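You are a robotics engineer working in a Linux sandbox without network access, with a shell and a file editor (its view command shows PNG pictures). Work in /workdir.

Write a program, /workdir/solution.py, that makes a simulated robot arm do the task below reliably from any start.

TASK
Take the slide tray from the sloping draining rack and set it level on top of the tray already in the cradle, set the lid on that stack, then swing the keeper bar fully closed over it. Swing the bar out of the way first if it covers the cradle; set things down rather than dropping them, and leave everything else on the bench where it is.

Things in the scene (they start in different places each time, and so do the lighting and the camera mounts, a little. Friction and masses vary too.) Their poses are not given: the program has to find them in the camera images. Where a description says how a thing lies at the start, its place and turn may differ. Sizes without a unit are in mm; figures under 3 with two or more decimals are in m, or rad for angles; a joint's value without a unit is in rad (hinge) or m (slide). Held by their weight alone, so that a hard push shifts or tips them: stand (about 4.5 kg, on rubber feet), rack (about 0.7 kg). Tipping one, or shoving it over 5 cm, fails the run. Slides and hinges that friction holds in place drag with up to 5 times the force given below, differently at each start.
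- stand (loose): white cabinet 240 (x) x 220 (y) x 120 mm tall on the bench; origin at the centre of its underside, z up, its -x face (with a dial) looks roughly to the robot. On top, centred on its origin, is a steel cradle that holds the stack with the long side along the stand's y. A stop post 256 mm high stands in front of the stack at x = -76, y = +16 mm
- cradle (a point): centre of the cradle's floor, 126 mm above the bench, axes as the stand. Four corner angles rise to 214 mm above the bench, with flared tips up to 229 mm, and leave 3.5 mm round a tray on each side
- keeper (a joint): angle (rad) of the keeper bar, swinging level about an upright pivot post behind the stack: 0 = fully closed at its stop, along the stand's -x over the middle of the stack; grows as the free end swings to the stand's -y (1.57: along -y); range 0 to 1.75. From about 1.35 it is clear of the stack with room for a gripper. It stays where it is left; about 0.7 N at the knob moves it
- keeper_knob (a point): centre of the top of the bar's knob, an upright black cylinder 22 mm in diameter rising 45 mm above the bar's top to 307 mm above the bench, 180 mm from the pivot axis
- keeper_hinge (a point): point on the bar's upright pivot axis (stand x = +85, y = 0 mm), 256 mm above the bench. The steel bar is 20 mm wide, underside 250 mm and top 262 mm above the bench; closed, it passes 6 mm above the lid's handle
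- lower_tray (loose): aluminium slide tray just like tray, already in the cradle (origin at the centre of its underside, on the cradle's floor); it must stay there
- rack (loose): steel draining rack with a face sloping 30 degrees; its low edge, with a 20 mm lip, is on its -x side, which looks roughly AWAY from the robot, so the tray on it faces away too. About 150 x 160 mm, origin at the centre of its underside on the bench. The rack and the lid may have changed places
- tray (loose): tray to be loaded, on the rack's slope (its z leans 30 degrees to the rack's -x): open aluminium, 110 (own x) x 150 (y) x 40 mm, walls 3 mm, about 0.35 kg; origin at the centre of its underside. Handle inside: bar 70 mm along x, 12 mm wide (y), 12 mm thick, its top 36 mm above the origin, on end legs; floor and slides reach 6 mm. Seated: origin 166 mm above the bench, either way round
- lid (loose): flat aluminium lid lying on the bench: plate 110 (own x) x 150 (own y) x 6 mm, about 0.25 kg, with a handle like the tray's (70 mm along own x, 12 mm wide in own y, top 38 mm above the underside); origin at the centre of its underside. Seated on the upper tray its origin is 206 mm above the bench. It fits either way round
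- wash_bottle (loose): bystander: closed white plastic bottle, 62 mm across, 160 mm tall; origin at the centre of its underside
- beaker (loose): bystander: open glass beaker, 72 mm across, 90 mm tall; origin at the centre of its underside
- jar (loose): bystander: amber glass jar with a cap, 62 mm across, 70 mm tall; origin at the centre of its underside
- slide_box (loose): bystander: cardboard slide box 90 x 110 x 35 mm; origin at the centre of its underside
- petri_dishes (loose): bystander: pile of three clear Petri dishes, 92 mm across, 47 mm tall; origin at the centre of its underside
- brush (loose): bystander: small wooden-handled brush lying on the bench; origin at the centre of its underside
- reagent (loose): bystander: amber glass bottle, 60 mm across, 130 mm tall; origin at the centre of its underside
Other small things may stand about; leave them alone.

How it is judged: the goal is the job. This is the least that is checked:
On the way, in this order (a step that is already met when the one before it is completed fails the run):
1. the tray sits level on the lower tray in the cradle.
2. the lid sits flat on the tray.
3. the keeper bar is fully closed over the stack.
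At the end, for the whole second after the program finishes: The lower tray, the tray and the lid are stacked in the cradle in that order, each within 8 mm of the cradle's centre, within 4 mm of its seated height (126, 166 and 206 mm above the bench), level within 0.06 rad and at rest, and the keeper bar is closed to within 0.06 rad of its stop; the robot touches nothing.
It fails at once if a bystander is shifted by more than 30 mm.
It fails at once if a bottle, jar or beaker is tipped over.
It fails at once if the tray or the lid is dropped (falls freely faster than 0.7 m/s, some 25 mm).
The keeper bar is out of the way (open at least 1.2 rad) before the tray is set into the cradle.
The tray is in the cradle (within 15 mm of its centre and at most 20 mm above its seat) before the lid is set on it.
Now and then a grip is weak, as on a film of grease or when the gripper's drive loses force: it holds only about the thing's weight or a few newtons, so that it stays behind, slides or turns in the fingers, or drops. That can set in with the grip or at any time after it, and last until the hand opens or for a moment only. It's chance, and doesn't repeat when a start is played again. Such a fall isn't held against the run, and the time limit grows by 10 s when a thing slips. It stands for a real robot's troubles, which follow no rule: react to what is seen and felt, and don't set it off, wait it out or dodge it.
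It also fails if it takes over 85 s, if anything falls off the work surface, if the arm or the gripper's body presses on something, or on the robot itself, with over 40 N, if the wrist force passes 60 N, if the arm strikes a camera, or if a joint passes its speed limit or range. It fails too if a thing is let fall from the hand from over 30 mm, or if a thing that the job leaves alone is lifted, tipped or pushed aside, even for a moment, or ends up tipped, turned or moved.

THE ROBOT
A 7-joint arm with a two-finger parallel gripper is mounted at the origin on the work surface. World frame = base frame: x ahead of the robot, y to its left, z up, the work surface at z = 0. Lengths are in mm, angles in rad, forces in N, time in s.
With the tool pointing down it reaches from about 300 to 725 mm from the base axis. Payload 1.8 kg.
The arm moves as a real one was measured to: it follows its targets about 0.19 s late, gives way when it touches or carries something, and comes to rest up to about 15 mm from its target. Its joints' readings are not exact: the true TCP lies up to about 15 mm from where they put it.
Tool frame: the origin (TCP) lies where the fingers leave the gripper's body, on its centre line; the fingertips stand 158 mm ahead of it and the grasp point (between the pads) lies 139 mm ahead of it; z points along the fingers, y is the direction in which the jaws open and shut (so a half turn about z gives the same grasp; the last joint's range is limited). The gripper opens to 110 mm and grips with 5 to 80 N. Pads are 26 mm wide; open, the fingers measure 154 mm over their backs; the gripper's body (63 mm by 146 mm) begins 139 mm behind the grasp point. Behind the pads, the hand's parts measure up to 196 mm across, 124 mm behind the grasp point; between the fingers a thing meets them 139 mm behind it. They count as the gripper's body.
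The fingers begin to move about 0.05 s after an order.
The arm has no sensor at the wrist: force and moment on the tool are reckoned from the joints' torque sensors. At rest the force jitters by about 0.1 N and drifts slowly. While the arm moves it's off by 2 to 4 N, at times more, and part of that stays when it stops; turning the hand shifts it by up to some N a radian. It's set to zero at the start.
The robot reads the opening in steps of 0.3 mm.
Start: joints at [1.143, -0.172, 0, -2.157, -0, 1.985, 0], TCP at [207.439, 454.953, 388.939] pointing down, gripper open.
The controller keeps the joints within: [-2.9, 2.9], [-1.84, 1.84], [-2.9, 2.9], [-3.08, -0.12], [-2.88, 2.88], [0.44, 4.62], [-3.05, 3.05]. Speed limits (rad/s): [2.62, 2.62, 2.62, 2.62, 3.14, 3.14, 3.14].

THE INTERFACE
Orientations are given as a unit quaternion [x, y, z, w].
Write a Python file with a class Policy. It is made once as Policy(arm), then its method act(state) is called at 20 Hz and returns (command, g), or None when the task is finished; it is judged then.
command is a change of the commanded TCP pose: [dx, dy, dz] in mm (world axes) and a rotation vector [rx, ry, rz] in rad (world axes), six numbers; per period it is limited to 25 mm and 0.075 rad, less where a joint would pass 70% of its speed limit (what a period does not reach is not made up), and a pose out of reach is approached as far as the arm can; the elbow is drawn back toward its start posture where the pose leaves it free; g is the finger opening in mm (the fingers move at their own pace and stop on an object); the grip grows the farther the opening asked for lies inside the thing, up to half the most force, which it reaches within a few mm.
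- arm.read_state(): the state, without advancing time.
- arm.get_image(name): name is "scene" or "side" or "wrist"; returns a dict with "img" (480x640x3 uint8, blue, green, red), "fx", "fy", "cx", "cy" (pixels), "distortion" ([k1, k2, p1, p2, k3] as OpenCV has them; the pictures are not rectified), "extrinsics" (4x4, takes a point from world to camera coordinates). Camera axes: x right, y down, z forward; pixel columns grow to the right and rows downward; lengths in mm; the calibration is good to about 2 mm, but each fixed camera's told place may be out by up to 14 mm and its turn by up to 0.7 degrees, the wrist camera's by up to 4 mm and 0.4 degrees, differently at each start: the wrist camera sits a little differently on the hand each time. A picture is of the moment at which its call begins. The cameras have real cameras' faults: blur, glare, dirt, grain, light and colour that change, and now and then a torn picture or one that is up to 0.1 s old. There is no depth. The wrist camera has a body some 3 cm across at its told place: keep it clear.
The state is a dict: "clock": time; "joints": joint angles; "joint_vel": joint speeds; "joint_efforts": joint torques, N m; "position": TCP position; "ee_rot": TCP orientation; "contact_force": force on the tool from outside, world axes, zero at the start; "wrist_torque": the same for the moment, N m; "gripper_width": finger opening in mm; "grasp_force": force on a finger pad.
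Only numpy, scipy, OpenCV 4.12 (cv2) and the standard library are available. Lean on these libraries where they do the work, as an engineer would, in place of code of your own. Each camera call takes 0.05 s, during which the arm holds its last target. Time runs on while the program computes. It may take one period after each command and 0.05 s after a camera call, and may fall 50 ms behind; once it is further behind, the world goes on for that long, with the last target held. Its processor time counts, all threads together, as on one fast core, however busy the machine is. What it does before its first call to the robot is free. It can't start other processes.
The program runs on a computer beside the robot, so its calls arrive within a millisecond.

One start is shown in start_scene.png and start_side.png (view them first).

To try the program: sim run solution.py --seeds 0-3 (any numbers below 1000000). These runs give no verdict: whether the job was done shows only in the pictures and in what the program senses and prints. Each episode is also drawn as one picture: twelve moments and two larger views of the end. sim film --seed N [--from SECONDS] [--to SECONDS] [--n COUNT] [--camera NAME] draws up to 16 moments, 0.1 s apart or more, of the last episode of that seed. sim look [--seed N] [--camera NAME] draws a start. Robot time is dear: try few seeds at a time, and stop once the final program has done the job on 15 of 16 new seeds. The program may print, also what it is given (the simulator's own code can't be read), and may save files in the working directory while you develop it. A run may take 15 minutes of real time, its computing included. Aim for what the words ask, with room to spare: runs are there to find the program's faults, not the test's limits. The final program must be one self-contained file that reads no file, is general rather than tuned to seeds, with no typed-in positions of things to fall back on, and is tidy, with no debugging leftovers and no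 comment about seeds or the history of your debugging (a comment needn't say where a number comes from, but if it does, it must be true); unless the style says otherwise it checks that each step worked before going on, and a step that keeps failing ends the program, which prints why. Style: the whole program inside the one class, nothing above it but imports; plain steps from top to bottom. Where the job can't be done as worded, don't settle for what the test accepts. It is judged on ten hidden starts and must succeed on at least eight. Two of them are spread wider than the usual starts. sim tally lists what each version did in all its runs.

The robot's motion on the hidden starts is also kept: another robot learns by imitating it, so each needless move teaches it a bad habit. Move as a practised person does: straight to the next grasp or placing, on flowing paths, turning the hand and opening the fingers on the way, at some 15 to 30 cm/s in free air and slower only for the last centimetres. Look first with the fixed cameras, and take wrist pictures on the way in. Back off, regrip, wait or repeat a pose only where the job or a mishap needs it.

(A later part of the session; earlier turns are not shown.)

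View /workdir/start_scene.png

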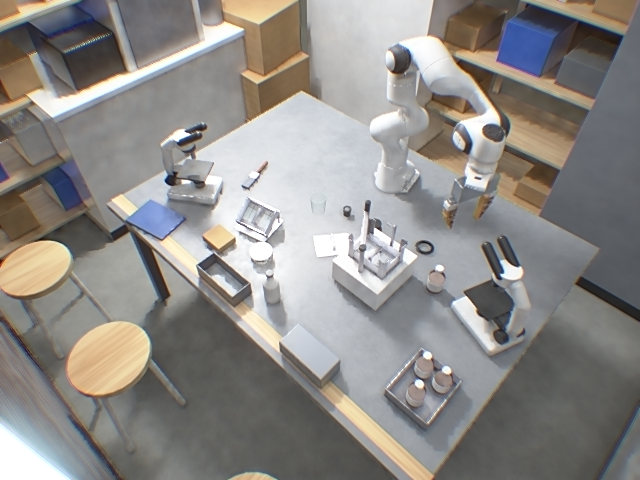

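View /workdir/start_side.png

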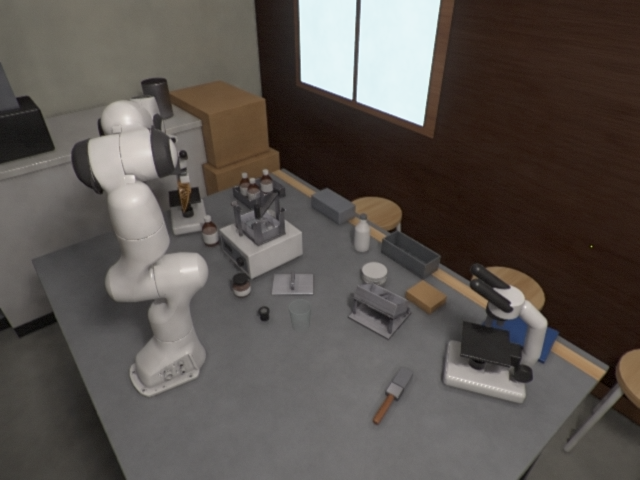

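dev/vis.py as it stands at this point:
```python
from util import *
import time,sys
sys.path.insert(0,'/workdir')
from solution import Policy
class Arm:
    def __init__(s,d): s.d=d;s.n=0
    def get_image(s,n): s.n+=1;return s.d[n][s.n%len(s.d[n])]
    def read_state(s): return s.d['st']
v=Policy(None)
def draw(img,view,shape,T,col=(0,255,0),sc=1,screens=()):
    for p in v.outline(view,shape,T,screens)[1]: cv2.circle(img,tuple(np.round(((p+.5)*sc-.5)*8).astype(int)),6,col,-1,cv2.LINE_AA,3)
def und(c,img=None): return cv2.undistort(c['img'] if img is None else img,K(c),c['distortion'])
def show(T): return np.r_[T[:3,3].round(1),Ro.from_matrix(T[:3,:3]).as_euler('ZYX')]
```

```bash
cd /workdir; cat > dev/wrap.txt <<'E'


import pickle, time as _t, traceback
_Base=Policy
class _Arm:
    def __init__(s,a,p): s.a=a;s.p=p
    def read_state(s): return s.a.read_state()
    def get_image(s,n):
        c=s.a.get_image(n);p=s.p
        p.L['img'].append(dict(c,img=cv2.imencode('.jpg',c['img'],[1,96])[1],cam=n,t=p.now,hand=p.hand,width=p.width,held=p.held,in_hand=p.in_hand,pose=dict(p.pose),angle=p.angle,stack=p.stack,fits=[]))
        return c
class Policy(_Base):
    def __init__(s,arm):
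        s.L={'img':[],'st':[]};super().__init__(_Arm(arm,s))
    def fit(s,view,shape,*a,**k):
        r=super().fit(view,shape,*a,**k)
        s.L['img'][-1]['fits'].append((next((k for k,x in s.fine.items() if x is shape),'fingers'),*r));return r
    def where(s):
        g=s.steps;o=[]
        while g is not None and g.gi_frame is not None: o.append(f'{g.gi_code.co_name}:{g.gi_frame.f_lineno}');g=g.gi_yieldfrom
        return ' '.join(x for x in o[1:] if x.split(':')[0] not in('tick','move'))
    def act(s,st):
        try: r=super().act(st)
        except Exception: print(traceback.format_exc());r=None
        s.L['st'].append(dict(st,hand=s.hand,aim=getattr(s,'aim',s.hand),trim=np.copy(getattr(s,'trim',0)),where=s.where(),cmd=r))
        if not hasattr(s,'fn'): s.fn='data/run_%d.pkl'%_t.time_ns();print(s.fn);s.k=[0,0];s.f=open(s.fn,'wb')
        pickle.dump((s.L['img'][s.k[0]:],s.L['st'][s.k[1]:],s.mount_error),s.f);s.f.flush();s.k=[len(s.L['img']),len(s.L['st'])]
        return r
E
cat > dev/go.sh <<'E'
cd /workdir; cat solution.py dev/wrap.txt $2 > dev/logged.py; sim run dev/logged.py --seeds $1 | tee dev/last.txt
awk '/^seed [0-9]+:/{s=$2; sub(":","",s)} /data\/run_/{system("mv "$1" data/r"s".pkl")}' dev/last.txt; cat dev/last.txt >> dev/all.txt
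E
cat > dev/rep.py <<'E'
from vis import *
def run(s):
    f=open(f'/workdir/data/r{s}.pkl','rb');I=[];S=[]
    try:
        while 1: a,b,m=pickle.load(f);I+=a;S+=b
    except EOFError: pass
    return I,S,m
def viewof(c,m):
    c=dict(c,img=cv2.imdecode(c['img'],1));v.arm=Arm({'wrist':[c]});v.mount_error=m;v.hand=c['hand'];v.width=c['width'];return v.wrist_view()
if __name__=='__main__':
    I,S,m=run(sys.argv[1]);mode=sys.argv[2];a=[float(x) for x in sys.argv[3:]]
    if mode=='st':
        last=None
        for i,s in enumerate(S):
            if (a and a[0]<=s['clock']<=a[1]) or (not a and s['where']!=last):
                e=v.between(s['aim'],s['hand'])
                print(f"{s['clock']:.2f} {s['where']:42s}",s['hand'][:3,3].round(1),'e',e[:3].round(1),e[3:].round(3),'F',s['contact_force'].round(1),round(s['gripper_width'],1),round(s['grasp_force']))
            last=s['where']
    if mode=='fit':
        for c in I:
            if a and not a[0]<=c['t']<=a[1]: continue
            o=[]
            for n,T,q,k in c['fits']:
                if n==c['held']: T=np.linalg.inv(c['hand'])@T;n='held'
                o.append(f"{n} {show(T) if n!='bar' else show(T)[3].round(3)} {q:.2f} {k}")
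            print(f"{c['t']:.2f} z{c['hand'][2,3]:.0f}",' '.join(' | '.join(o).split()))
    if mode=='im':
        out=[]
        for t in a:
            c=min((c for c in I if c['cam']=='wrist'),key=lambda c:abs(c['t']-t));w=viewof(c,m);im=w['image'].copy()
            for (n,T,q,k),col in zip(c['fits'],[(0,255,0),(0,0,255),(255,0,0)]):
                scr=[(v.fine[c['held']],c['hand']@c['in_hand'])] if c['held'] and n!=c['held'] else []
                if n in v.fine: draw(im,w,v.fine[n],T,col,screens=scr)
            cv2.putText(im,f"{c['t']:.2f}",(5,20),0,.7,(0,0,255),2);out.append(im)
        while len(out)%3: out.append(0*im)
        cv2.imwrite('m.png',np.vstack([np.hstack(out[k:k+3]) for k in range(0,len(out),3)]))
E
bash dev/go.sh 13; python3 dev/rep.py 13 st; python3 dev/rep.py 13 fit
```

```text
seed 13: ran (42.29 s, 1.39 s of it while the program computed)
  peaks (forces smoothed over 0.04 s; joint_speed as a share of its limit): {'wrist_N': 10.56, 'joint_speed': 0.43}
  printed:
    data/run_1799216385756859313.pkl
    The tray caught 26 mm above its seat; lifting it to try again.
    Done at 41.0 s: tray and lid seated, bar at 0.006 rad.
seed 13 drawn, picture: /workdir/pics/film_26_13.png
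1 run
0.00 swing_bar:104 climb_toward:460             [207.5 455.  249.7] e [-1.5  1.5 -1.2] [-0.     0.     0.002] F [0. 0. 0.] 110.4 0
2.44 swing_bar:105                              [301.5 368.1 319.5] e [-41.   44.2 -27.2] [0.011 0.004 0.028] F [0.4 1.5 0.2] 56.0 0
3.59 swing_bar:106                              [505.  163.3 355.6] e [-29.1  17.7   1.4] [-0.008 -0.009  0.009] F [2.5 1.  0.6] 56.0 0
4.04 swing_bar:109                              [540.  131.8 338.5] e [-1.4 -5.8  7.2] [-0.023  0.021 -0.013] F [1.3 1.9 1. ] 56.0 0
4.64 swing_bar:110 settle:467                   [548.1 139.3 297. ] e [6.6 0.5 6.4] [-0.008  0.01  -0.001] F [1.  2.  0.7] 56.0 0
5.09 swing_bar:111 grip:487                     [541.7 139.1 289.6] e [ 1.1  0.7 -2.6] [-0.002  0.004 -0.002] F [ 2.1  1.5 -0.4] 56.0 0
5.34 swing_bar:112 turn_bar:138                 [538.8 138.7 294.9] e [-2.7  1.   2.6] [ 0.008 -0.005 -0.007] F [ 2.3  2.3 -1.8] 19.0 40
6.59 swing_bar:113 release:501                  [614.6  97.8 295. ] e [-4.6  0.8  1.5] [ 0.029 -0.019 -0.036] F [0.9 1.2 3.2] 19.3 40
6.79 swing_bar:117                              [617.1  97.5 294.5] e [-2.1  0.5 -1.6] [ 0.027 -0.019 -0.014] F [-0.3 -0.2 -0.6] 38.6 0
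7.74 load:151 pick:168                          [616.8  98.  355.5] e [-0.9  4.5  2.1] [ 0.013 -0.011  0.051] F [1.6 0.4 1.4] 44.1 0
8.89 load:151 pick:169                          [589.6  24.6 369.2] e [ 8.1 18.1 -4.7] [ 0.01  -0.039  0.246] F [0.7 3.  0.8] 40.0 0
10.24 load:151 pick:171                          [ 581.9 -235.3  250.6] e [-11.2  43.7  24.3] [0.002 0.001 0.076] F [4.3 3.3 1.4] 40.0 0
10.89 load:151 pick:173                          [ 596.8 -294.7  142.5] e [11.7 -2.3 25.1] [0.    0.009 0.005] F [5.5 3.1 0.9] 40.0 0
11.74 load:151 pick:175 settle:467               [ 572.3 -287.    89.5] e [ 2.1 -0.2  8.7] [ 0.005 -0.022 -0.009] F [4.3 1.8 0.7] 40.0 0
12.54 load:151 pick:176 grip:487                 [ 565.4 -283.9   81.9] e [-4.4  2.3  1.1] [ 0.002  0.    -0.001] F [4.8 2.7 0.8] 40.0 0
12.84 load:151 carry:191                         [ 567.1 -285.1   82.8] e [-3.9  1.3 -0.2] [-0.    -0.003 -0.001] F [2.1 3.7 2.4] 9.5 40
13.19 load:151 carry:192                         [ 574.4 -286.3   89.4] e [-13.3   2.7 -29.9] [0.008 0.035 0.   ] F [ 1.2  2.1 -4.6] 9.5 40
14.19 load:151 carry:198                         [ 594.  -296.   177.3] e [ 10.7 -14.4 -24.7] [ 0.006  0.146 -0.023] F [ 5.   2.1 -4.9] 9.5 40
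15.39 load:151 carry:199                         [574.3 -61.2 331.6] e [ -3.7 -46.2 -33.8] [0.015 0.001 0.015] F [ 3.3  2.  -3.8] 9.5 40
16.59 load:152 set_down:214                      [556.4 239.  373.9] e [-16.  -34.7   3.5] [-0.002 -0.018  0.004] F [ 3.3  2.9 -3.8] 9.5 40
17.24 load:152 set_down:221                      [573.5 285.8 325.5] e [-1.  -5.9 22.9] [-0.003  0.023 -0.007] F [ 2.2  3.2 -2.8] 9.5 40
17.84 load:152 set_down:223                      [577.5 293.5 277.3] e [ 1.7  1.7 14.6] [ 0.     0.005 -0.001] F [ 1.1  2.5 -2.7] 9.5 40
18.89 load:152 set_down:214                      [576.9 297.3 230.8] e [ 0.2  5.  11.5] [-0.027 -0.005  0.005] F [0.4 4.8 4.6] 10.3 40
20.24 load:152 set_down:221                      [573.3 286.6 318.4] e [-0.7 -5.7 12.1] [ 0.001 -0.015 -0.011] F [ 3.3  1.6 -4.1] 9.5 40
20.94 load:152 set_down:223                      [572.2 293.2 277.9] e [-3.1  0.5 11.5] [-0.001  0.022  0.003] F [ 3.1  1.8 -2.6] 9.5 40
21.99 load:152 set_down:224                      [573.8 296.5 216.3] e [-3.4  3.   9.7] [0.015 0.017 0.014] F [ 3.3  2.7 -1.5] 9.5 40
22.59 load:153 let_go_and_check:237 release:501  [574.9 298.1 203.2] e [0.4 0.4 2.4] [-0.002  0.005  0.019] F [1.7 1.2 4.1] 9.8 40
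22.74 load:153 let_go_and_check:247              [576.2 299.  203.8] e [1.7 1.3 0.4] [0.001 0.    0.019] F [3.3 2.2 2. ] 27.5 0
23.34 load:151 pick:168                          [581.8 299.9 269. ] e [  9.5   4.8 -57. ] [ 0.008 -0.023 -0.002] F [ 3.2  2.4 -0.7] 32.1 0
24.54 load:151 pick:169                          [551.4 160.6 364.7] e [20.6 65.5 -1.6] [ 0.054 -0.037 -0.34 ] F [2.7 2.3 0.5] 40.0 0
25.49 load:151 pick:171                          [503.  -39.7 264.4] e [-7.4 30.6 51.2] [ 0.036  0.012 -0.07 ] F [1.7 0.9 2.3] 40.0 0
26.94 load:151 pick:173                          [503.2 -89.5  63.9] e [-3.6 -3.6 -3.5] [-0.001 -0.001  0.035] F [-0.2 -0.1  0.4] 40.0 0
27.69 load:151 pick:175 settle:467               [508.3 -86.1  42.1] e [ 1.2  1.  12.7] [ 0.001 -0.001 -0.01 ] F [1.7 0.6 3.2] 40.0 0
27.84 load:151 pick:176 grip:487                 [507.5 -87.   30.6] e [ 0.5 -0.   1.1] [ 0.     0.004 -0.013] F [1.3 0.8 2.4] 40.0 0
28.09 load:151 carry:191                         [510.1 -87.1  28.3] e [ 3.2 -0.2 -3.7] [-0.    -0.003 -0.012] F [-0.3  0.8  7.7] 9.5 41
28.44 load:151 carry:192                         [510.6 -85.8  31.6] e [  5.6  -0.7 -54.3] [ 0.003 -0.007 -0.012] F [ 0.4 -0.5 -2.7] 9.5 40
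28.89 load:151 carry:198                         [508.3 -78.2 125.1] e [ 10.7  -6.8 -76.6] [ 0.007 -0.008  0.041] F [ 1.5 -1.1 -4.1] 9.5 40
29.89 load:151 carry:199                         [512.5  22.1 316.1] e [-11.3 -38.7 -38.5] [-0.011 -0.008  0.202] F [ 2.3  0.1 -2.9] 9.5 40
31.09 load:152 set_down:214                      [562.3 250.6 367.1] e [-16.1 -29.6   1.1] [0.018 0.002 0.113] F [ 3.7  1.9 -1.9] 9.5 40
31.69 load:152 set_down:221                      [582.1 290.3 331.7] e [ 1.2 -3.2 27.5] [ 0.006  0.018 -0.002] F [ 4.6  1.8 -0.6] 9.5 40
32.64 load:152 set_down:223                      [579.9 296.6 258.4] e [1.5 0.1 3.1] [-0.003  0.002 -0.   ] F [ 5.4  3.1 -1.8] 9.5 40
32.94 load:152 set_down:224                      [576.6 294.1 256.5] e [-2.3 -2.4 14.8] [-0.004 -0.01  -0.001] F [ 5.   3.  -0.6] 9.5 40
33.79 load:153 let_go_and_check:237 release:501  [575.5 292.1 239.4] e [-0.8 -1.6  4.4] [-0.019 -0.006 -0.004] F [2.7 2.4 5.6] 9.5 41
33.94 load:153 let_go_and_check:247              [577.2 293.3 240.2] e [ 1.  -0.5  2.7] [-0.014 -0.018 -0.004] F [3.4 4.1 1.2] 27.5 0
34.39 swing_bar:105                              [577.2 288.2 269.7] e [  2.   -6.9 -57.3] [-0.013 -0.03  -0.02 ] F [ 2.2  3.9 -1.1] 32.1 0
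36.04 swing_bar:106                              [614.6 137.7 363.5] e [ 1.4 27.6  5.9] [-0.002 -0.005 -0.214] F [1.5 1.  0.1] 56.0 0
36.34 swing_bar:109                              [615.  102.6 356.2] e [-1.6  2.5 26.8] [-0.007  0.01  -0.051] F [2.6 0.9 0.8] 56.0 0
36.94 swing_bar:110 settle:467                   [617.8  97.5 294.2] e [ 0.1 -2.9  3.7] [-0.002  0.012  0.033] F [ 1.6  0.8 -0.2] 56.0 0
37.29 swing_bar:111 grip:487                     [615.7  99.7 290.9] e [-2.  -0.5 -1.4] [-0.001  0.001  0.024] F [ 0.7 -0.5 -0.2] 56.0 0
37.59 swing_bar:112 turn_bar:138                 [615.6 100.3 295.3] e [-0.7 -0.3  3.1] [ 0.001 -0.006  0.017] F [ 1.2  0.2 -0.2] 19.0 40
40.19 swing_bar:113 release:501                  [479.9 312.4 295.1] e [-1.9 -6.1  0.4] [-0.003 -0.024  0.041] F [ 3.5 -6.1 -0.1] 19.0 40
40.39 swing_bar:117                              [479.9 315.3 295.4] e [-1.9 -3.2 -1.9] [-0.003 -0.023  0.017] F [ 4.   1.5 -0.1] 38.4 0
40.99                                            [481.2 317.5 345.4] e [ -0.6  -1.  -12. ] [ 0.006 -0.024 -0.007] F [3.9 3.4 0.1] 44.1 0
0.00 z250 fingers [211. 455.4 251.8 1.141 0.001 3.14 ] 0.62 74
0.00 z250 
0.00 z250 
0.00 z250 
0.00 z250 
1.69 z250 stand [525. 258.5 -8. -0.223 0. 0. ] 0.00 0
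1.84 z250 stand [525. 258.5 -8. -0.223 0. 0. ] 0.00 0
1.99 z252 stand [525. 258.5 -8. -0.223 0. 0. ] 0.00 0
2.14 z265 stand [525. 258.5 -8. -0.223 -0. -0. ] 0.00 0
2.29 z288 stand [586.1 286.8 -7.7 -0.201 0. 0.002] 0.78 32
2.44 z312 stand [586.5 287.6 -9.2 -0.196 0. 0.004] 0.81 59
2.59 z334 stand [583.7 291. -0.6 -0.201 -0. 0.001] 0.69 66
2.74 z347 stand [584.3 292.5 -1.2 -0.188 -0. 0.015] 0.62 114 | bar 0.712 0.00 0
2.89 z350 stand [583.1 291.9 3.7 -0.198 0.002 0.018] 0.50 135 | bar 0.702 0.00 0
3.04 z351 stand [586.1 290.7 0.1 -0.195 -0.012 0.014] 0.52 168 | bar 0.705 0.00 0
3.19 z352 stand [586.6 292.6 3.5 -0.189 -0.004 0.015] 0.39 144
3.34 z353 stand [587.1 290.9 -1.8 -0.192 -0.017 0.014] 0.52 188 | bar 0.845 0.51 82
3.49 z355 stand [587.8 290.4 -1.1 -0.194 -0.021 0.014] 0.45 177 | bar 0.84 0.45 72
3.64 z356 stand [588.5 291.1 1.6 -0.187 -0.03 0.014] 0.58 202 | bar 0.847 0.53 86
3.79 z355 stand [587.4 291.5 1.5 -0.184 -0.031 0.014] 0.66 212 | bar 0.853 0.52 91
3.94 z345 stand [587. 292.4 0.6 -0.18 -0.036 0.017] 0.61 177 | bar 0.862 0.75 128
4.09 z337 stand [587.1 292.8 1.3 -0.176 -0.039 0.017] 0.60 170 | bar 0.866 0.55 95
4.24 z334 stand [587.3 292.9 2.4 -0.175 -0.04 0.016] 0.61 186 | bar 0.866 0.68 119
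4.39 z325 stand [587.7 293.1 4.4 -0.171 -0.042 0.018] 0.61 198 | bar 0.864 0.68 121
4.54 z308 stand [587.5 293.9 3. -0.167 -0.043 0.022] 0.60 189 | bar 0.865 0.64 115
4.69 z292 stand [587.3 294. 4.7 -0.17 -0.045 0.021] 0.63 185 | bar 0.868 0.57 100
4.84 z285 stand [587.3 294.9 5.8 -0.168 -0.046 0.025] 0.61 176 | bar 0.87 0.51 89
4.99 z286 stand [587.5 295.7 6.8 -0.167 -0.046 0.029] 0.67 194 | bar 0.872 0.42 73
5.39 z295 stand [587.7 296.1 7.6 -0.166 -0.045 0.033] 0.62 176
5.54 z295 stand [587.3 296.3 5.6 -0.168 -0.046 0.034] 0.62 178
5.69 z295 stand [586.9 296.4 4.3 -0.169 -0.044 0.035] 0.62 171
5.84 z295 stand [586.4 294.9 2.3 -0.17 -0.043 0.031] 0.62 155
5.99 z295 stand [588. 294.3 4.7 -0.171 -0.044 0.032] 0.66 156
6.14 z295 stand [587.7 294.2 3.7 -0.169 -0.044 0.032] 0.58 149
6.29 z295 stand [586.1 294.5 0.4 -0.172 -0.041 0.03 ] 0.75 214
6.44 z295 stand [586.6 294.5 1.2 -0.173 -0.043 0.031] 0.71 203
6.59 z295 stand [586.3 294.7 0.4 -0.173 -0.043 0.031] 0.70 196
6.84 z294 stand [589.2 294.4 9.6 -0.173 -0.042 0.035] 0.66 173 | bar 1.338 0.44 75
6.99 z295 stand [589.5 294.3 9.9 -0.173 -0.043 0.034] 0.62 143 | bar 1.339 0.40 69
7.14 z306 stand [589.9 293.9 11.1 -0.172 -0.044 0.033] 0.61 148 | bar 1.339 0.41 71
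7.29 z331 stand [588.9 294. 8. -0.173 -0.043 0.032] 0.63 158 | bar 1.345 0.45 83
7.44 z352 stand [590.7 293.2 11.4 -0.174 -0.043 0.034] 0.67 172 | bar 1.336 0.43 81
7.59 z360 stand [590.9 293. 11. -0.174 -0.043 0.034] 0.69 174 | bar 1.336 0.40 75
7.74 z357 stand [591.2 292.7 10.4 -0.174 -0.044 0.033] 0.68 170 | bar 1.334 0.46 84
7.89 z352 tray [ 497.5 -319. 41. 2.804 -0.524 0. ] 0.00 0
8.04 z348 tray [ 497.5 -319. 41. 2.804 -0.524 0. ] 0.00 0
8.19 z350 tray [ 497.5 -319. 41. 2.804 -0.524 0. ] 0.00 0
8.34 z356 tray [ 497.5 -319. 41. 2.804 -0.524 0. ] 0.00 0
8.49 z361 tray [ 497.5 -319. 41. 2.804 -0.524 0. ] 0.00 0
8.64 z364 tray [ 497.5 -319. 41. 2.804 -0.524 0. ] 0.00 0
8.79 z367 tray [ 497.5 -319. 41. 2.804 -0.524 0. ] 0.00 0
8.94 z370 tray [ 569.9 -250.5 49.4 2.867 -0.523 0. ] 0.30 42
9.09 z373 tray [ 569.5 -246.6 63.4 2.852 -0.523 -0. ] 0.29 65
9.24 z368 tray [ 554.1 -296.2 42.6 2.883 -0.523 0.002] 0.64 122
9.39 z354 tray [ 555.9 -292. 50.4 2.877 -0.518 0.006] 0.62 146
9.54 z337 tray [ 554.5 -292.7 48.2 2.879 -0.518 0.008] 0.64 178
9.69 z317 tray [ 553.8 -292.2 48.1 2.879 -0.52 0.014] 0.69 211
9.84 z298 tray [ 554.7 -289. 54. 2.884 -0.496 0.017] 0.72 247
9.99 z278 tray [ 554.3 -288.9 54. 2.879 -0.495 0.023] 0.77 297
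10.14 z261 tray [ 553.9 -289.3 51.3 2.879 -0.47 0.023] 0.76 315
10.29 z245 tray [ 554.7 -287.5 54.9 2.875 -0.489 0.016] 0.68 282
10.44 z230 tray [ 554.4 -286.7 54.5 2.876 -0.488 0.02 ] 0.66 228
10.59 z208 tray [ 553.7 -286.1 53.2 2.877 -0.495 0.025] 0.80 260
10.74 z181 tray [ 553.7 -285.5 53.2 2.881 -0.496 0.023] 0.78 225
10.89 z151 tray [ 553.3 -284.7 54. 2.883 -0.506 0.024] 0.81 219
11.04 z127 tray [ 553. -284. 53.7 2.884 -0.506 0.024] 0.82 215
11.19 z112 tray [ 552.5 -283.5 53.1 2.884 -0.508 0.026] 0.79 194
11.34 z102 tray [ 554.4 -283.7 53.5 2.884 -0.535 0.028] 0.79 186
11.49 z96 tray [ 554.3 -283.5 53.2 2.885 -0.533 0.028] 0.75 178
11.64 z92 tray [ 551.4 -282.7 51.7 2.886 -0.525 0.029] 0.81 196
11.79 z88 tray [ 554.1 -283.4 53.2 2.886 -0.543 0.027] 0.66 172
11.94 z84 tray [ 553.9 -283.4 53.4 2.895 -0.539 0.031] 0.64 166
12.09 z83 tray [ 553.8 -283.3 53.3 2.896 -0.539 0.034] 0.60 155
12.24 z82 tray [ 553.7 -283.2 53.3 2.896 -0.535 0.033] 0.59 152
12.39 z82 tray [ 553.7 -283.2 53.2 2.896 -0.535 0.035] 0.64 164
12.54 z82 tray [ 552.7 -283. 52.8 2.893 -0.519 0.032] 0.65 167
12.89 z83 held [-5. -0.4 33.3 -3.137 0.212 3.139] 0.80 171
13.04 z83 held [-5. -0.4 33.5 -3.136 0.206 3.14 ] 0.85 180
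13.19 z86 held [-4.9 -0.4 33.5 -3.137 0.203 3.14 ] 0.84 178
13.34 z98 held [-5. -0.4 33.5 -3.136 0.207 3.141] 0.81 171
13.49 z109 held [-4.8 -0.4 33.5 -3.137 0.203 3.141] 0.85 182
13.64 z121 held [-4.9 -0.4 33.5 -3.136 0.203 3.141] 0.85 181
13.79 z136 held [-5.7 -0.4 33. -3.137 0.225 3.141] 0.84 178
13.94 z151 held [-5.6 -0.4 33. -3.137 0.224 3.14 ] 0.83 175
14.09 z167 held [-5.7 -0.4 32.8 -3.137 0.226 3.14 ] 0.81 170
14.24 z182 held [-5.7 -0.4 32.9 -3.137 0.226 3.141] 0.82 173 | stand [581.9 284. 11. -0.174 -0.043 0.034] 0.00 0
14.39 z198 held [-5.7 -0.4 33. -3.137 0.227 -3.141] 0.87 183 | stand [581.9 284. 11. -0.174 -0.043 0.034] 0.00 0
14.54 z215 held [-5.7 -0.4 32.9 -3.138 0.228 -3.139] 0.84 177 | stand [581.9 284. 11. -0.174 -0.043 0.034] 0.00 0
14.69 z235 held [-5.8 -0.4 32.9 -3.138 0.229 -3.139] 0.83 176 | stand [581.9 284. 11. -0.174 -0.043 0.034] 0.00 0
14.84 z257 held [-5.8 -0.4 32.9 -3.138 0.231 -3.139] 0.87 183 | stand [581.9 284. 11. -0.174 -0.043 0.034] 0.00 0
14.99 z278 held [-5.8 -0.4 32.8 -3.138 0.231 -3.139] 0.86 181 | stand [581.9 284. 11. -0.174 -0.043 0.034] 0.00 0
15.14 z299 held [-5.8 -0.4 32.8 -3.138 0.231 -3.139] 0.86 182 | stand [581.9 284. 11. -0.174 -0.043 0.034] 0.00 0
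15.29 z319 held [-5.8 -0.4 32.8 -3.138 0.231 -3.139] 0.85 180 | stand [593.2 284.5 9.5 -0.161 -0.044 0.035] 0.90 35
15.44 z338 held [-5.8 -0.4 32.8 -3.138 0.231 -3.139] 0.85 180 | stand [582.8 286.7 10.5 -0.164 -0.045 0.022] 0.96 65
15.59 z356 held [-5.9 -0.4 32.8 -3.138 0.23 -3.139] 0.84 177 | stand [590.2 285.7 11.4 -0.165 -0.047 0.031] 0.47 77
15.74 z367 held [-5.9 -0.4 32.8 -3.138 0.23 -3.14 ] 0.83 175 | stand [588.3 287. 12.2 -0.175 -0.039 0.029] 0.60 147
15.89 z369 held [-5.9 -0.3 32.9 -3.137 0.231 -3.14 ] 0.84 177 | stand [588.1 289.2 10.1 -0.16 -0.044 0.021] 0.51 156
16.04 z370 held [-5.9 -0.3 32.9 -3.137 0.231 -3.14 ] 0.82 174 | stand [586.7 293.6 5.1 -0.171 -0.036 0.022] 0.73 166
16.19 z372 held [-5.9 -0.4 32.9 -3.137 0.231 -3.14 ] 0.81 171 | stand [584.9 294.1 4.4 -0.167 -0.027 0.015] 0.59 206
16.34 z374 held [-5.8 -0.4 32.9 -3.136 0.233 -3.14 ] 0.81 171 | stand [584.4 294. 3.3 -0.173 -0.026 0.013] 0.60 195
16.49 z374 held [-5.9 -0.4 32.9 -3.137 0.23 -3.14 ] 0.85 180 | stand [584.9 291.3 1.3 -0.157 -0.023 0.002] 0.51 139
16.64 z374 held [-5.9 -0.4 32.9 -3.137 0.23 -3.141] 0.85 179 | stand [585.2 293.2 1.8 -0.149 -0.02 0.011] 0.55 70
16.79 z372 held [-5.8 -0.4 32.8 -3.136 0.233 3.14 ] 0.86 181 | stand [584.2 295.4 2.5 -0.164 -0.022 0.013] 0.63 49
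16.94 z361 held [-5.8 -0.4 32.8 -3.136 0.234 3.14 ] 0.84 177 | stand [583.7 295.5 2.3 -0.166 -0.023 0.016] 0.61 51
17.09 z345 held [-5.8 -0.4 32.7 -3.136 0.235 3.139] 0.81 171 | stand [583.4 295.6 1.9 -0.166 -0.021 0.011] 0.66 58
17.24 z330 held [-5.9 -0.4 32.8 -3.136 0.234 3.139] 0.82 172 | stand [583.8 295.6 2. -0.16 -0.027 0.013] 0.65 52
17.39 z315 held [-5.8 -0.4 32.8 -3.136 0.235 3.138] 0.81 171 | stand [583. 296.1 1.6 -0.165 -0.026 0.009] 0.64 45
17.54 z302 held [-5.9 -0.3 32.7 -3.137 0.235 3.138] 0.81 171 | stand [582.5 296.5 1.6 -0.169 -0.026 0.007] 0.68 50
17.69 z291 held [-5.8 -0.3 32.7 -3.137 0.235 3.137] 0.81 171 | stand [582.6 296.6 1.4 -0.168 -0.031 0.007] 0.68 52
17.84 z281 held [-5.8 -0.4 32.7 -3.136 0.236 3.137] 0.81 171 | stand [582.7 297.4 0.1 -0.169 -0.034 0.012] 0.62 50
17.99 z270 held [-5.9 -0.3 32.7 -3.136 0.234 3.137] 0.83 174 | stand [582.4 297.4 0.2 -0.169 -0.035 0.01 ] 0.65 60
18.14 z261 held [-5.8 -0.3 32.6 -3.137 0.235 3.136] 0.82 173 | stand [581. 296.8 1.6 -0.163 -0.021 0.008] 0.67 70
18.29 z254 held [-5.9 -0.2 32.7 -3.136 0.233 -3.14 ] 0.85 178 | stand [581.4 295.1 1.6 -0.154 -0.022 0.003] 0.59 70
18.44 z249 held [-6.1 0.9 32. -3.141 0.245 -3.125] 0.78 162 | stand [581.2 296. 1.6 -0.159 -0.023 0.006] 0.60 76
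18.59 z246 held [-6.7 1.3 34.9 3.141 0.252 -3.099] 0.74 156 | stand [580.9 296.6 1.3 -0.159 -0.021 0.008] 0.62 70
18.74 z240 held [-6.9 3.4 35.4 3.138 0.26 -3.045] 0.75 150 | stand [580.8 296.9 0.9 -0.162 -0.021 0.007] 0.65 82
18.89 z233 held [-7. 3.3 34.7 3.124 0.27 -3.055] 0.58 115 | stand [580.4 297.2 0.9 -0.162 -0.02 0.008] 0.66 85
19.04 z225 held [-7.1 3.8 33.5 3.122 0.278 -3.049] 0.43 85 | stand [580.4 296.8 1.6 -0.157 -0.021 0.007] 0.58 74
19.19 z226 held [-7.2 3.3 34.8 3.135 0.267 -3.054] 0.50 98 | stand [580.3 297.2 1.6 -0.162 -0.02 0.007] 0.61 79
19.34 z230 held [-7.8 4.6 36.9 3.124 0.266 -3.032] 0.62 128 | stand [580.8 297.4 1.5 -0.164 -0.021 0.007] 0.62 75
19.49 z238 held [-7.3 5.5 35.9 3.116 0.284 -2.981] 0.74 153 | stand [580.8 297.4 1.6 -0.165 -0.02 0.008] 0.62 70
19.64 z252 held [-7.8 5. 35. 3.129 0.292 -3.02 ] 0.70 146 | stand [581.4 296.9 2. -0.166 -0.022 0.006] 0.61 64
19.79 z273 held [-7.2 4.5 35.3 -3.141 0.27 -3.032] 0.73 153 | stand [581.8 297.3 2.4 -0.166 -0.022 0.011] 0.60 39
19.94 z296 held [-7.2 4.4 35.3 -3.14 0.269 -3.034] 0.72 151 | stand [582.8 299.4 2.8 -0.163 -0.029 0.008] 0.38 16
20.09 z313 held [-7.1 4.4 35.4 -3.14 0.267 -3.036] 0.75 150 | stand [582.8 300.4 3.2 -0.162 -0.028 0.007] 0.55 17
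20.24 z318 held [-7.1 4.3 35.3 -3.139 0.271 -3.035] 0.76 152 | stand [587.4 300.3 4. -0.161 -0.025 0.005] 0.27 15
20.39 z318 held [-7.1 4.3 35.3 -3.139 0.27 -3.035] 0.77 154 | stand [582.1 296.1 2.1 -0.165 -0.025 0.007] 0.55 31
20.54 z312 held [-7.1 4.4 35.3 -3.139 0.27 -3.036] 0.77 154 | stand [581.8 296.3 2. -0.165 -0.02 0.009] 0.71 53
20.69 z301 held [-7.2 4.4 35.4 -3.14 0.269 -3.037] 0.75 150 | stand [581.4 296.3 2.3 -0.164 -0.02 0.01 ] 0.73 66
20.84 z287 held [-7.1 4.4 35.4 -3.14 0.268 -3.037] 0.75 149 | stand [581.4 296.6 2.1 -0.165 -0.02 0.01 ] 0.67 60
20.99 z274 held [-7.1 4.4 35.4 -3.14 0.269 -3.038] 0.74 148 | stand [581.3 296.9 1.5 -0.163 -0.02 0.011] 0.70 64
21.14 z264 held [-7.1 4.4 35.3 -3.139 0.268 -3.037] 0.74 148 | stand [580.8 296.9 2.6 -0.165 -0.021 0.008] 0.67 68
21.29 z257 held [-7.1 4.4 35.3 -3.14 0.27 -3.037] 0.75 150 | stand [580.7 296.8 2.4 -0.162 -0.021 0.009] 0.60 63
21.44 z250 held [-7.1 4.4 35.3 -3.14 0.271 -3.037] 0.76 151 | stand [580.5 296.9 1.2 -0.166 -0.02 0.006] 0.64 69
21.59 z241 held [-7.1 4.4 35.2 -3.139 0.274 -3.037] 0.78 155 | stand [580.3 296.9 2. -0.165 -0.028 0.007] 0.62 70
21.74 z231 held [-7.1 4.4 35.2 -3.141 0.272 -3.036] 0.76 154 | stand [580. 297.1 2.4 -0.162 -0.021 0.008] 0.58 68
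21.89 z222 held [-7.1 4.4 35.3 -3.14 0.272 -3.037] 0.75 150 | stand [579.4 297.9 2.8 -0.165 -0.02 0.011] 0.58 95
22.04 z213 held [-7.1 4.4 35.3 -3.14 0.271 -3.036] 0.76 154 | stand [579.1 297.3 2.9 -0.16 -0.018 0.009] 0.64 116
22.19 z206 held [-6.9 4.9 35.2 -3.141 0.264 -3.022] 0.73 151 | stand [578.1 298.6 4.9 -0.161 -0.014 0.012] 0.62 118
22.34 z204 held [-6.6 5.3 34.9 -3.14 0.262 -3.008] 0.72 150 | stand [578.1 298.6 4.9 -0.161 -0.015 0.012] 0.63 113
22.49 z204 held [-6.6 5.5 34.8 -3.14 0.262 -2.999] 0.71 148 | stand [577.5 298.9 5.2 -0.158 -0.01 0.014] 0.62 120
22.79 z204 stand [577. 299.1 5.6 -0.162 -0.007 0.013] 0.65 116 | tray [577.6 298.3 171.3 -0.143 -0.016 0.007] 0.86 211
22.94 z205 stand [576.6 299. 5.5 -0.165 -0.006 0.011] 0.66 111 | tray [577.7 298.4 171.4 -0.143 -0.017 0.006] 0.83 203
23.09 z216 stand [579. 297.7 3.8 -0.16 -0.016 0.01 ] 0.57 99 | tray [578.1 298.3 171.4 -0.143 -0.017 0.006] 0.87 209
23.24 z244 stand [578.8 297.9 4.3 -0.164 -0.012 0.011] 0.61 115 | tray [578.8 298. 171. -0.145 -0.018 0.006] 0.78 194
23.39 z282 lid [ 449.5 -121. -10. 1.287 0. 0. ] 0.00 0
23.54 z319 lid [ 449.5 -121. -10. 1.287 0. 0. ] 0.00 0
23.69 z345 lid [ 449.5 -121. -10. 1.287 0. 0. ] 0.00 0
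23.84 z354 lid [ 449.5 -121. -10. 1.287 0. 0. ] 0.00 0
23.99 z357 lid [ 449.5 -121. -10. 1.287 0. 0. ] 0.00 0
24.14 z358 lid [ 449.5 -121. -10. 1.287 0. 0. ] 0.00 0
24.29 z361 lid [ 449.5 -121. -10. 1.287 0. 0. ] 0.00 0
24.44 z363 lid [ 449.5 -121. -10. 1.287 0. 0. ] 0.00 0
24.59 z365 lid [ 449.5 -121. -10. 1.287 0. 0. ] 0.00 0
24.74 z367 lid [509.7 -89. -9.5 1.394 0.001 -0. ] 0.89 39
24.89 z365 lid [508.9 -91.4 -12.4 1.381 -0. -0.001] 0.99 69
25.04 z353 lid [508.7 -92.5 -14.2 1.385 0.003 -0.006] 0.98 144
25.19 z332 lid [510.1 -92.2 -11.7 1.389 0.003 -0.014] 0.95 179
25.34 z305 lid [509.7 -91.8 -10.3 1.39 0.004 -0.019] 0.96 207
25.49 z275 lid [509.9 -91.5 -8.9 1.397 0.002 -0.027] 0.94 228
25.64 z243 lid [509.8 -91.3 -8.4 1.404 0.002 -0.032] 0.97 252
25.79 z212 lid [509.5 -90.7 -6.8 1.409 0.005 -0.034] 0.99 265
25.94 z182 lid [509.2 -89.9 -5.5 1.409 0.007 -0.036] 0.96 259
26.09 z153 lid [508.9 -89.3 -4.9 1.411 0.01 -0.038] 0.96 255
26.24 z124 lid [508.7 -88.8 -4.1 1.411 0.011 -0.025] 0.93 246
26.39 z95 lid [508.5 -88.1 -3.2 1.412 0.013 -0.023] 0.91 238
26.54 z73 lid [508. -87.6 -3. 1.413 0.019 -0.038] 0.86 221
26.69 z63 lid [508.1 -87.3 -2.3 1.411 0.016 -0.021] 0.93 238
26.84 z63 lid [508. -87.3 -2.4 1.411 0.016 -0.022] 0.94 240
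26.99 z65 lid [508. -87.4 -2.6 1.411 0.014 -0.022] 0.91 232
27.14 z67 lid [507.9 -87.5 -2.7 1.411 0.014 -0.022] 0.90 227
27.29 z66 lid [507.9 -87.6 -2.8 1.411 0.014 -0.021] 0.90 226
27.44 z61 lid [507.7 -87.7 -2.7 1.412 0.016 -0.021] 0.94 235
27.59 z50 lid [507.6 -87.6 -2.5 1.413 0.014 -0.021] 0.93 231
27.74 z38 lid [507.4 -87.4 -2.1 1.413 0.017 -0.021] 0.91 227
28.14 z28 held [-0.1 -0.2 30.6 -0.007 -0.009 3.124] 0.91 158
28.29 z28 held [-0.1 0.1 30.2 -0.006 -0.016 -3.138] 0.94 163
28.44 z30 held [-0. 0.2 30.2 -0.005 -0.014 -3.14 ] 0.94 163
28.59 z39 held [-0.1 0.2 30.1 -0.004 -0.015 -3.14 ] 0.92 160
28.74 z66 held [-0.1 0.2 30.2 -0.004 -0.014 -3.139] 0.94 163
28.89 z109 held [-0. 0.2 30.2 -0.004 -0.011 -3.14 ] 0.94 164
29.04 z158 held [-0. 0.2 30.2 -0.004 -0.011 -3.14 ] 0.94 163 | stand+tray [569.8 288.9 4.3 -0.164 -0.012 0.011] 0.00 0
29.19 z201 held [ 0. 0.2 30.3 -0.004 -0.009 -3.14 ] 0.94 163 | stand+tray [569.8 288.9 4.3 -0.164 -0.012 0.011] 0.00 0
29.34 z230 held [ 0. 0.3 30.3 -0.004 -0.009 -3.14 ] 0.93 162 | stand+tray [569.8 288.9 4.3 -0.164 -0.012 0.011] 0.00 0
29.49 z252 held [ 0. 0.2 30.2 -0.004 -0.008 -3.141] 0.94 164 | stand+tray [569.8 288.9 4.3 -0.164 -0.012 0.011] 0.00 0
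29.64 z274 held [-0.1 0.2 30.2 -0.003 -0.01 3.14 ] 0.90 157 | stand+tray [569.8 288.9 4.3 -0.164 -0.012 0.011] 0.00 0
29.79 z299 held [-0.2 0.2 30.1 -0.002 -0.009 3.14 ] 0.89 154 | stand+tray [577.2 293.7 3.9 -0.161 -0.012 0.012] 0.37 11
29.94 z325 held [-0.2 0. 30.1 -0.002 -0.008 3.131] 0.88 153 | stand+tray [585.3 291.2 3.4 -0.164 -0.008 0.001] 0.71 36
30.09 z350 held [-0.3 0.1 29.8 -0.002 -0.014 3.139] 0.89 155 | stand+tray [584. 290.4 3.1 -0.173 -0.015 0.002] 0.57 85
30.24 z363 held [-0.4 0.1 29.6 -0.001 -0.015 3.141] 0.91 158 | stand+tray [586.5 290.3 2.5 -0.176 -0.021 0.005] 0.45 99
30.39 z364 held [-0.4 0.1 29.6 -0.001 -0.013 -3.141] 0.87 152 | stand+tray [586.4 290.3 2.7 -0.177 -0.014 -0. ] 0.48 140
30.54 z362 held [-0.5 0.1 29.5 -0.001 -0.006 -3.135] 0.89 154 | stand+tray [588. 291.3 4.2 -0.193 -0.018 -0.003] 0.51 152
30.69 z362 held [-0.5 0.1 29.6 -0.002 -0.001 -3.137] 0.90 156 | stand+tray [587. 292.7 5.9 -0.189 -0.018 -0.001] 0.42 174
30.84 z363 held [-0.5 0.2 29.4 -0.003 0.001 -3.131] 0.92 160 | stand+tray [588.4 289.1 7.1 -0.16 -0.028 -0.004] 0.53 309
30.99 z366 held [-0.5 0.2 29.4 -0.005 0.002 -3.133] 0.91 159 | stand+tray [585.5 289.9 3.7 -0.167 -0.019 -0.007] 0.46 217
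31.14 z367 held [-0.5 0.2 29.2 -0.007 -0.001 -3.131] 0.93 161 | stand+tray [584.2 290.2 1.1 -0.159 -0.013 -0.008] 0.50 206
31.29 z367 held [-0.5 0.2 29.2 -0.008 -0.001 -3.132] 0.91 159 | stand+tray [583.9 290.2 1.2 -0.16 -0.013 -0.01 ] 0.53 176
31.44 z356 held [-0.5 0.2 29.3 -0.008 -0.001 -3.13 ] 0.91 158 | stand+tray [582.4 292.8 -0.2 -0.156 -0.007 -0.006] 0.56 172
31.59 z342 held [-0.6 0.3 29.3 -0.008 -0.001 -3.129] 0.91 158 | stand+tray [581.8 290.2 0.9 -0.161 -0.008 -0.017] 0.58 170
31.74 z327 held [-0.6 0.3 29.3 -0.008 -0.003 -3.131] 0.89 154 | stand+tray [581.6 290.4 1.1 -0.163 -0.01 -0.016] 0.62 175
31.89 z311 held [-0.6 0.3 29.4 -0.008 0.001 -3.133] 0.91 159 | stand+tray [581. 290.4 2. -0.165 -0.01 -0.018] 0.56 144
32.04 z297 held [-0.6 0.3 29.4 -0.008 0.001 -3.133] 0.90 157 | stand+tray [581.6 290.7 1.6 -0.166 -0.019 -0.019] 0.45 102
32.19 z284 held [-0.6 0.3 29.4 -0.009 0.003 -3.134] 0.91 158 | stand+tray [581. 291. 1.9 -0.165 -0.015 -0.018] 0.57 131
32.34 z272 held [-0.6 0.3 29.3 -0.008 0.003 -3.134] 0.90 156 | stand+tray [580.6 290.9 1.6 -0.163 -0.014 -0.015] 0.51 115
32.49 z262 held [-0.6 0.3 29.4 -0.008 0.004 -3.134] 0.91 159 | stand+tray [580.4 291.3 2.7 -0.167 -0.016 -0.018] 0.52 119
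32.64 z258 held [-0.6 0.3 29.5 -0.008 0.004 -3.135] 0.92 160 | stand+tray [579.5 291. 3.6 -0.163 -0.009 -0.021] 0.53 139
32.79 z260 held [-0.6 0.3 29.5 -0.009 0.004 -3.135] 0.91 159 | stand+tray [579.7 290.9 3.7 -0.163 -0.01 -0.02 ] 0.55 162
32.94 z259 held [-0.6 0.3 29.5 -0.009 0.003 -3.135] 0.92 160 | stand+tray [580.5 291. 3.1 -0.164 -0.019 -0.02 ] 0.54 161
33.09 z251 held [-0.6 0.3 29.4 -0.009 0.003 -3.135] 0.91 158 | stand+tray [580.2 291. 3.1 -0.165 -0.019 -0.021] 0.57 181
33.24 z244 held [-0.6 0.4 29.5 -0.009 0.004 -3.135] 0.92 160 | stand+tray [580.1 291.2 3.2 -0.162 -0.017 -0.019] 0.57 189
33.39 z240 held [-0.6 0.9 29.3 -0.008 0.003 3.14 ] 0.90 156 | stand+tray [580.2 290.9 3.5 -0.162 -0.018 -0.023] 0.54 178
33.54 z240 held [-0.7 1.3 29.3 -0.006 0.001 3.132] 0.89 154 | stand+tray [580.3 291.1 3.7 -0.162 -0.018 -0.022] 0.53 176
33.69 z239 held [-0.7 1.3 29.3 -0.006 -0.001 3.132] 0.89 154 | stand+tray [579.9 291. 3.6 -0.162 -0.015 -0.023] 0.54 180
33.99 z241 stand+tray [580.7 291.1 3.2 -0.162 -0.02 -0.02 ] 0.52 153 | lid [575.1 289.7 209.7 -0.167 -0.025 -0.037] 0.77 188
34.14 z244 stand+tray [581.6 291.2 1.7 -0.165 -0.026 -0.024] 0.49 154 | lid [575.2 289.5 210. -0.166 -0.03 -0.037] 0.78 190
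34.29 z254 stand+tray [582.8 291.3 1.3 -0.168 -0.033 -0.023] 0.55 169 | lid [575.5 289.4 209.8 -0.166 -0.034 -0.037] 0.81 198
34.44 z280 stand+lid [581.1 289.3 8.2 -0.164 -0.022 -0.017] 0.48 176 | bar 1.35 0.54 74
34.59 z315 stand+lid [577.3 288.4 13.2 -0.197 -0.012 -0.014] 0.44 187
34.74 z343 stand+lid [584.8 290.7 1. -0.169 -0.031 -0.009] 0.61 282 | bar 1.347 0.69 118
34.89 z354 stand+lid [584.6 290.2 2.3 -0.172 -0.028 -0.007] 0.59 266 | bar 1.342 0.75 136
35.04 z354 stand+lid [584.3 290. 1.5 -0.176 -0.027 -0.008] 0.56 271 | bar 1.338 0.74 145
35.19 z354 stand+lid [585.1 289.8 0.9 -0.178 -0.031 -0.004] 0.46 211 | bar 1.33 0.60 103
35.34 z354 stand+lid [585.3 290.2 -0.5 -0.183 -0.031 0.002] 0.48 231 | bar 1.319 0.66 114
35.49 z355 stand+lid [585.1 287.6 0.1 -0.181 -0.033 -0.009] 0.47 206 | bar 1.347 0.72 92
35.64 z358 stand+lid [585.4 287.3 -2.2 -0.18 -0.034 -0.008] 0.48 190 | bar 1.339 0.75 94
35.79 z361 stand+lid [585.5 287.5 -3.7 -0.18 -0.032 -0.002] 0.52 202 | bar 1.325 0.71 107
35.94 z363 stand+lid [585.4 286.9 -4.3 -0.168 -0.032 -0.004] 0.57 196 | bar 1.331 0.71 116
36.09 z364 stand+lid [585.1 286.9 -3.5 -0.164 -0.031 -0.002] 0.59 180 | bar 1.333 0.61 126
36.24 z362 stand+lid [584.2 287.1 -3.3 -0.165 -0.029 -0.002] 0.51 126 | bar 1.337 0.66 127
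36.39 z352 stand+lid [584.8 287.9 -2.6 -0.166 -0.03 0.004] 0.49 110 | bar 1.342 0.49 86
36.54 z336 stand+lid [585.3 288.5 -3.7 -0.176 -0.03 0.001] 0.44 91
36.69 z320 stand+lid [585.6 288.6 -2.5 -0.174 -0.03 0. ] 0.49 98 | bar 1.33 0.70 119
36.84 z303 stand+lid [585.6 288.7 -1.5 -0.174 -0.031 0. ] 0.48 93 | bar 1.331 0.69 117
36.99 z291 stand+lid [585.4 289.1 -0. -0.169 -0.032 0.005] 0.55 103 | bar 1.333 0.64 109
37.14 z287 stand+lid [585.4 289.2 2. -0.167 -0.03 0.005] 0.54 98 | bar 1.329 0.70 118
37.29 z289 stand+lid [584.1 289.8 -2. -0.171 -0.032 0.006] 0.59 110 | bar 1.343 0.68 117
37.64 z295 stand+lid [584.2 289.7 -3.4 -0.174 -0.038 0.006] 0.53 104
37.79 z295 stand+lid [585.7 289.5 1.9 -0.169 -0.031 0.006] 0.55 105
37.94 z295 stand+lid [583.8 290.1 -5.1 -0.176 -0.038 0.005] 0.60 124
38.09 z295 stand+lid [584. 290.4 -4.5 -0.178 -0.037 0.005] 0.58 122
38.24 z295 stand+lid [584.8 290.3 -1.5 -0.183 -0.031 0.006] 0.55 119
38.39 z295 stand+lid [584. 291.8 -2.1 -0.182 -0.024 0.013] 0.50 114
38.54 z295 stand+lid [583.4 290.9 -2.1 -0.181 -0.019 0.001] 0.50 139
38.69 z295 stand+lid [583.6 291.4 -0.3 -0.177 -0.017 0.005] 0.53 152
38.84 z295 stand+lid [582.7 292. -0.7 -0.174 -0.013 0.005] 0.52 153
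38.99 z295 stand+lid [583.7 292.4 2.5 -0.169 -0.019 0.004] 0.59 160
39.14 z295 stand+lid [583.7 292.2 3.1 -0.167 -0.025 -0.004] 0.60 167
39.29 z295 stand+lid [583.8 293. 3.5 -0.167 -0.027 -0.002] 0.62 181
39.44 z295 stand+lid [583.9 293.8 3. -0.169 -0.03 0.001] 0.64 189
39.59 z295 stand+lid [583.9 294.1 2.9 -0.168 -0.031 0.002] 0.64 191
39.74 z295 stand+lid [584.4 292.7 6.3 -0.168 -0.034 -0.006] 0.68 184
39.89 z295 stand+lid [584.3 292.6 6.1 -0.17 -0.034 -0.006] 0.70 191
40.04 z295 stand+lid [584.4 292.6 6.3 -0.169 -0.035 -0.007] 0.68 185
40.19 z295 stand+lid [584.5 292.6 6.5 -0.169 -0.035 -0.008] 0.67 181
40.44 z295 stand+lid [585.4 291.8 8.2 -0.171 -0.041 -0.007] 0.70 178 | bar -0.165 0.53 82
40.59 z296 stand+lid [585.9 291.5 9.4 -0.172 -0.043 -0.007] 0.70 179 | bar -0.165 0.49 72
40.74 z309 stand+lid [586.4 291.6 9.1 -0.169 -0.044 -0.007] 0.71 182 | bar -0.162 0.42 64
40.89 z331 stand+lid [586.1 292.8 5.4 -0.166 -0.037 -0.003] 0.69 188 | bar -0.164 0.69 123
```

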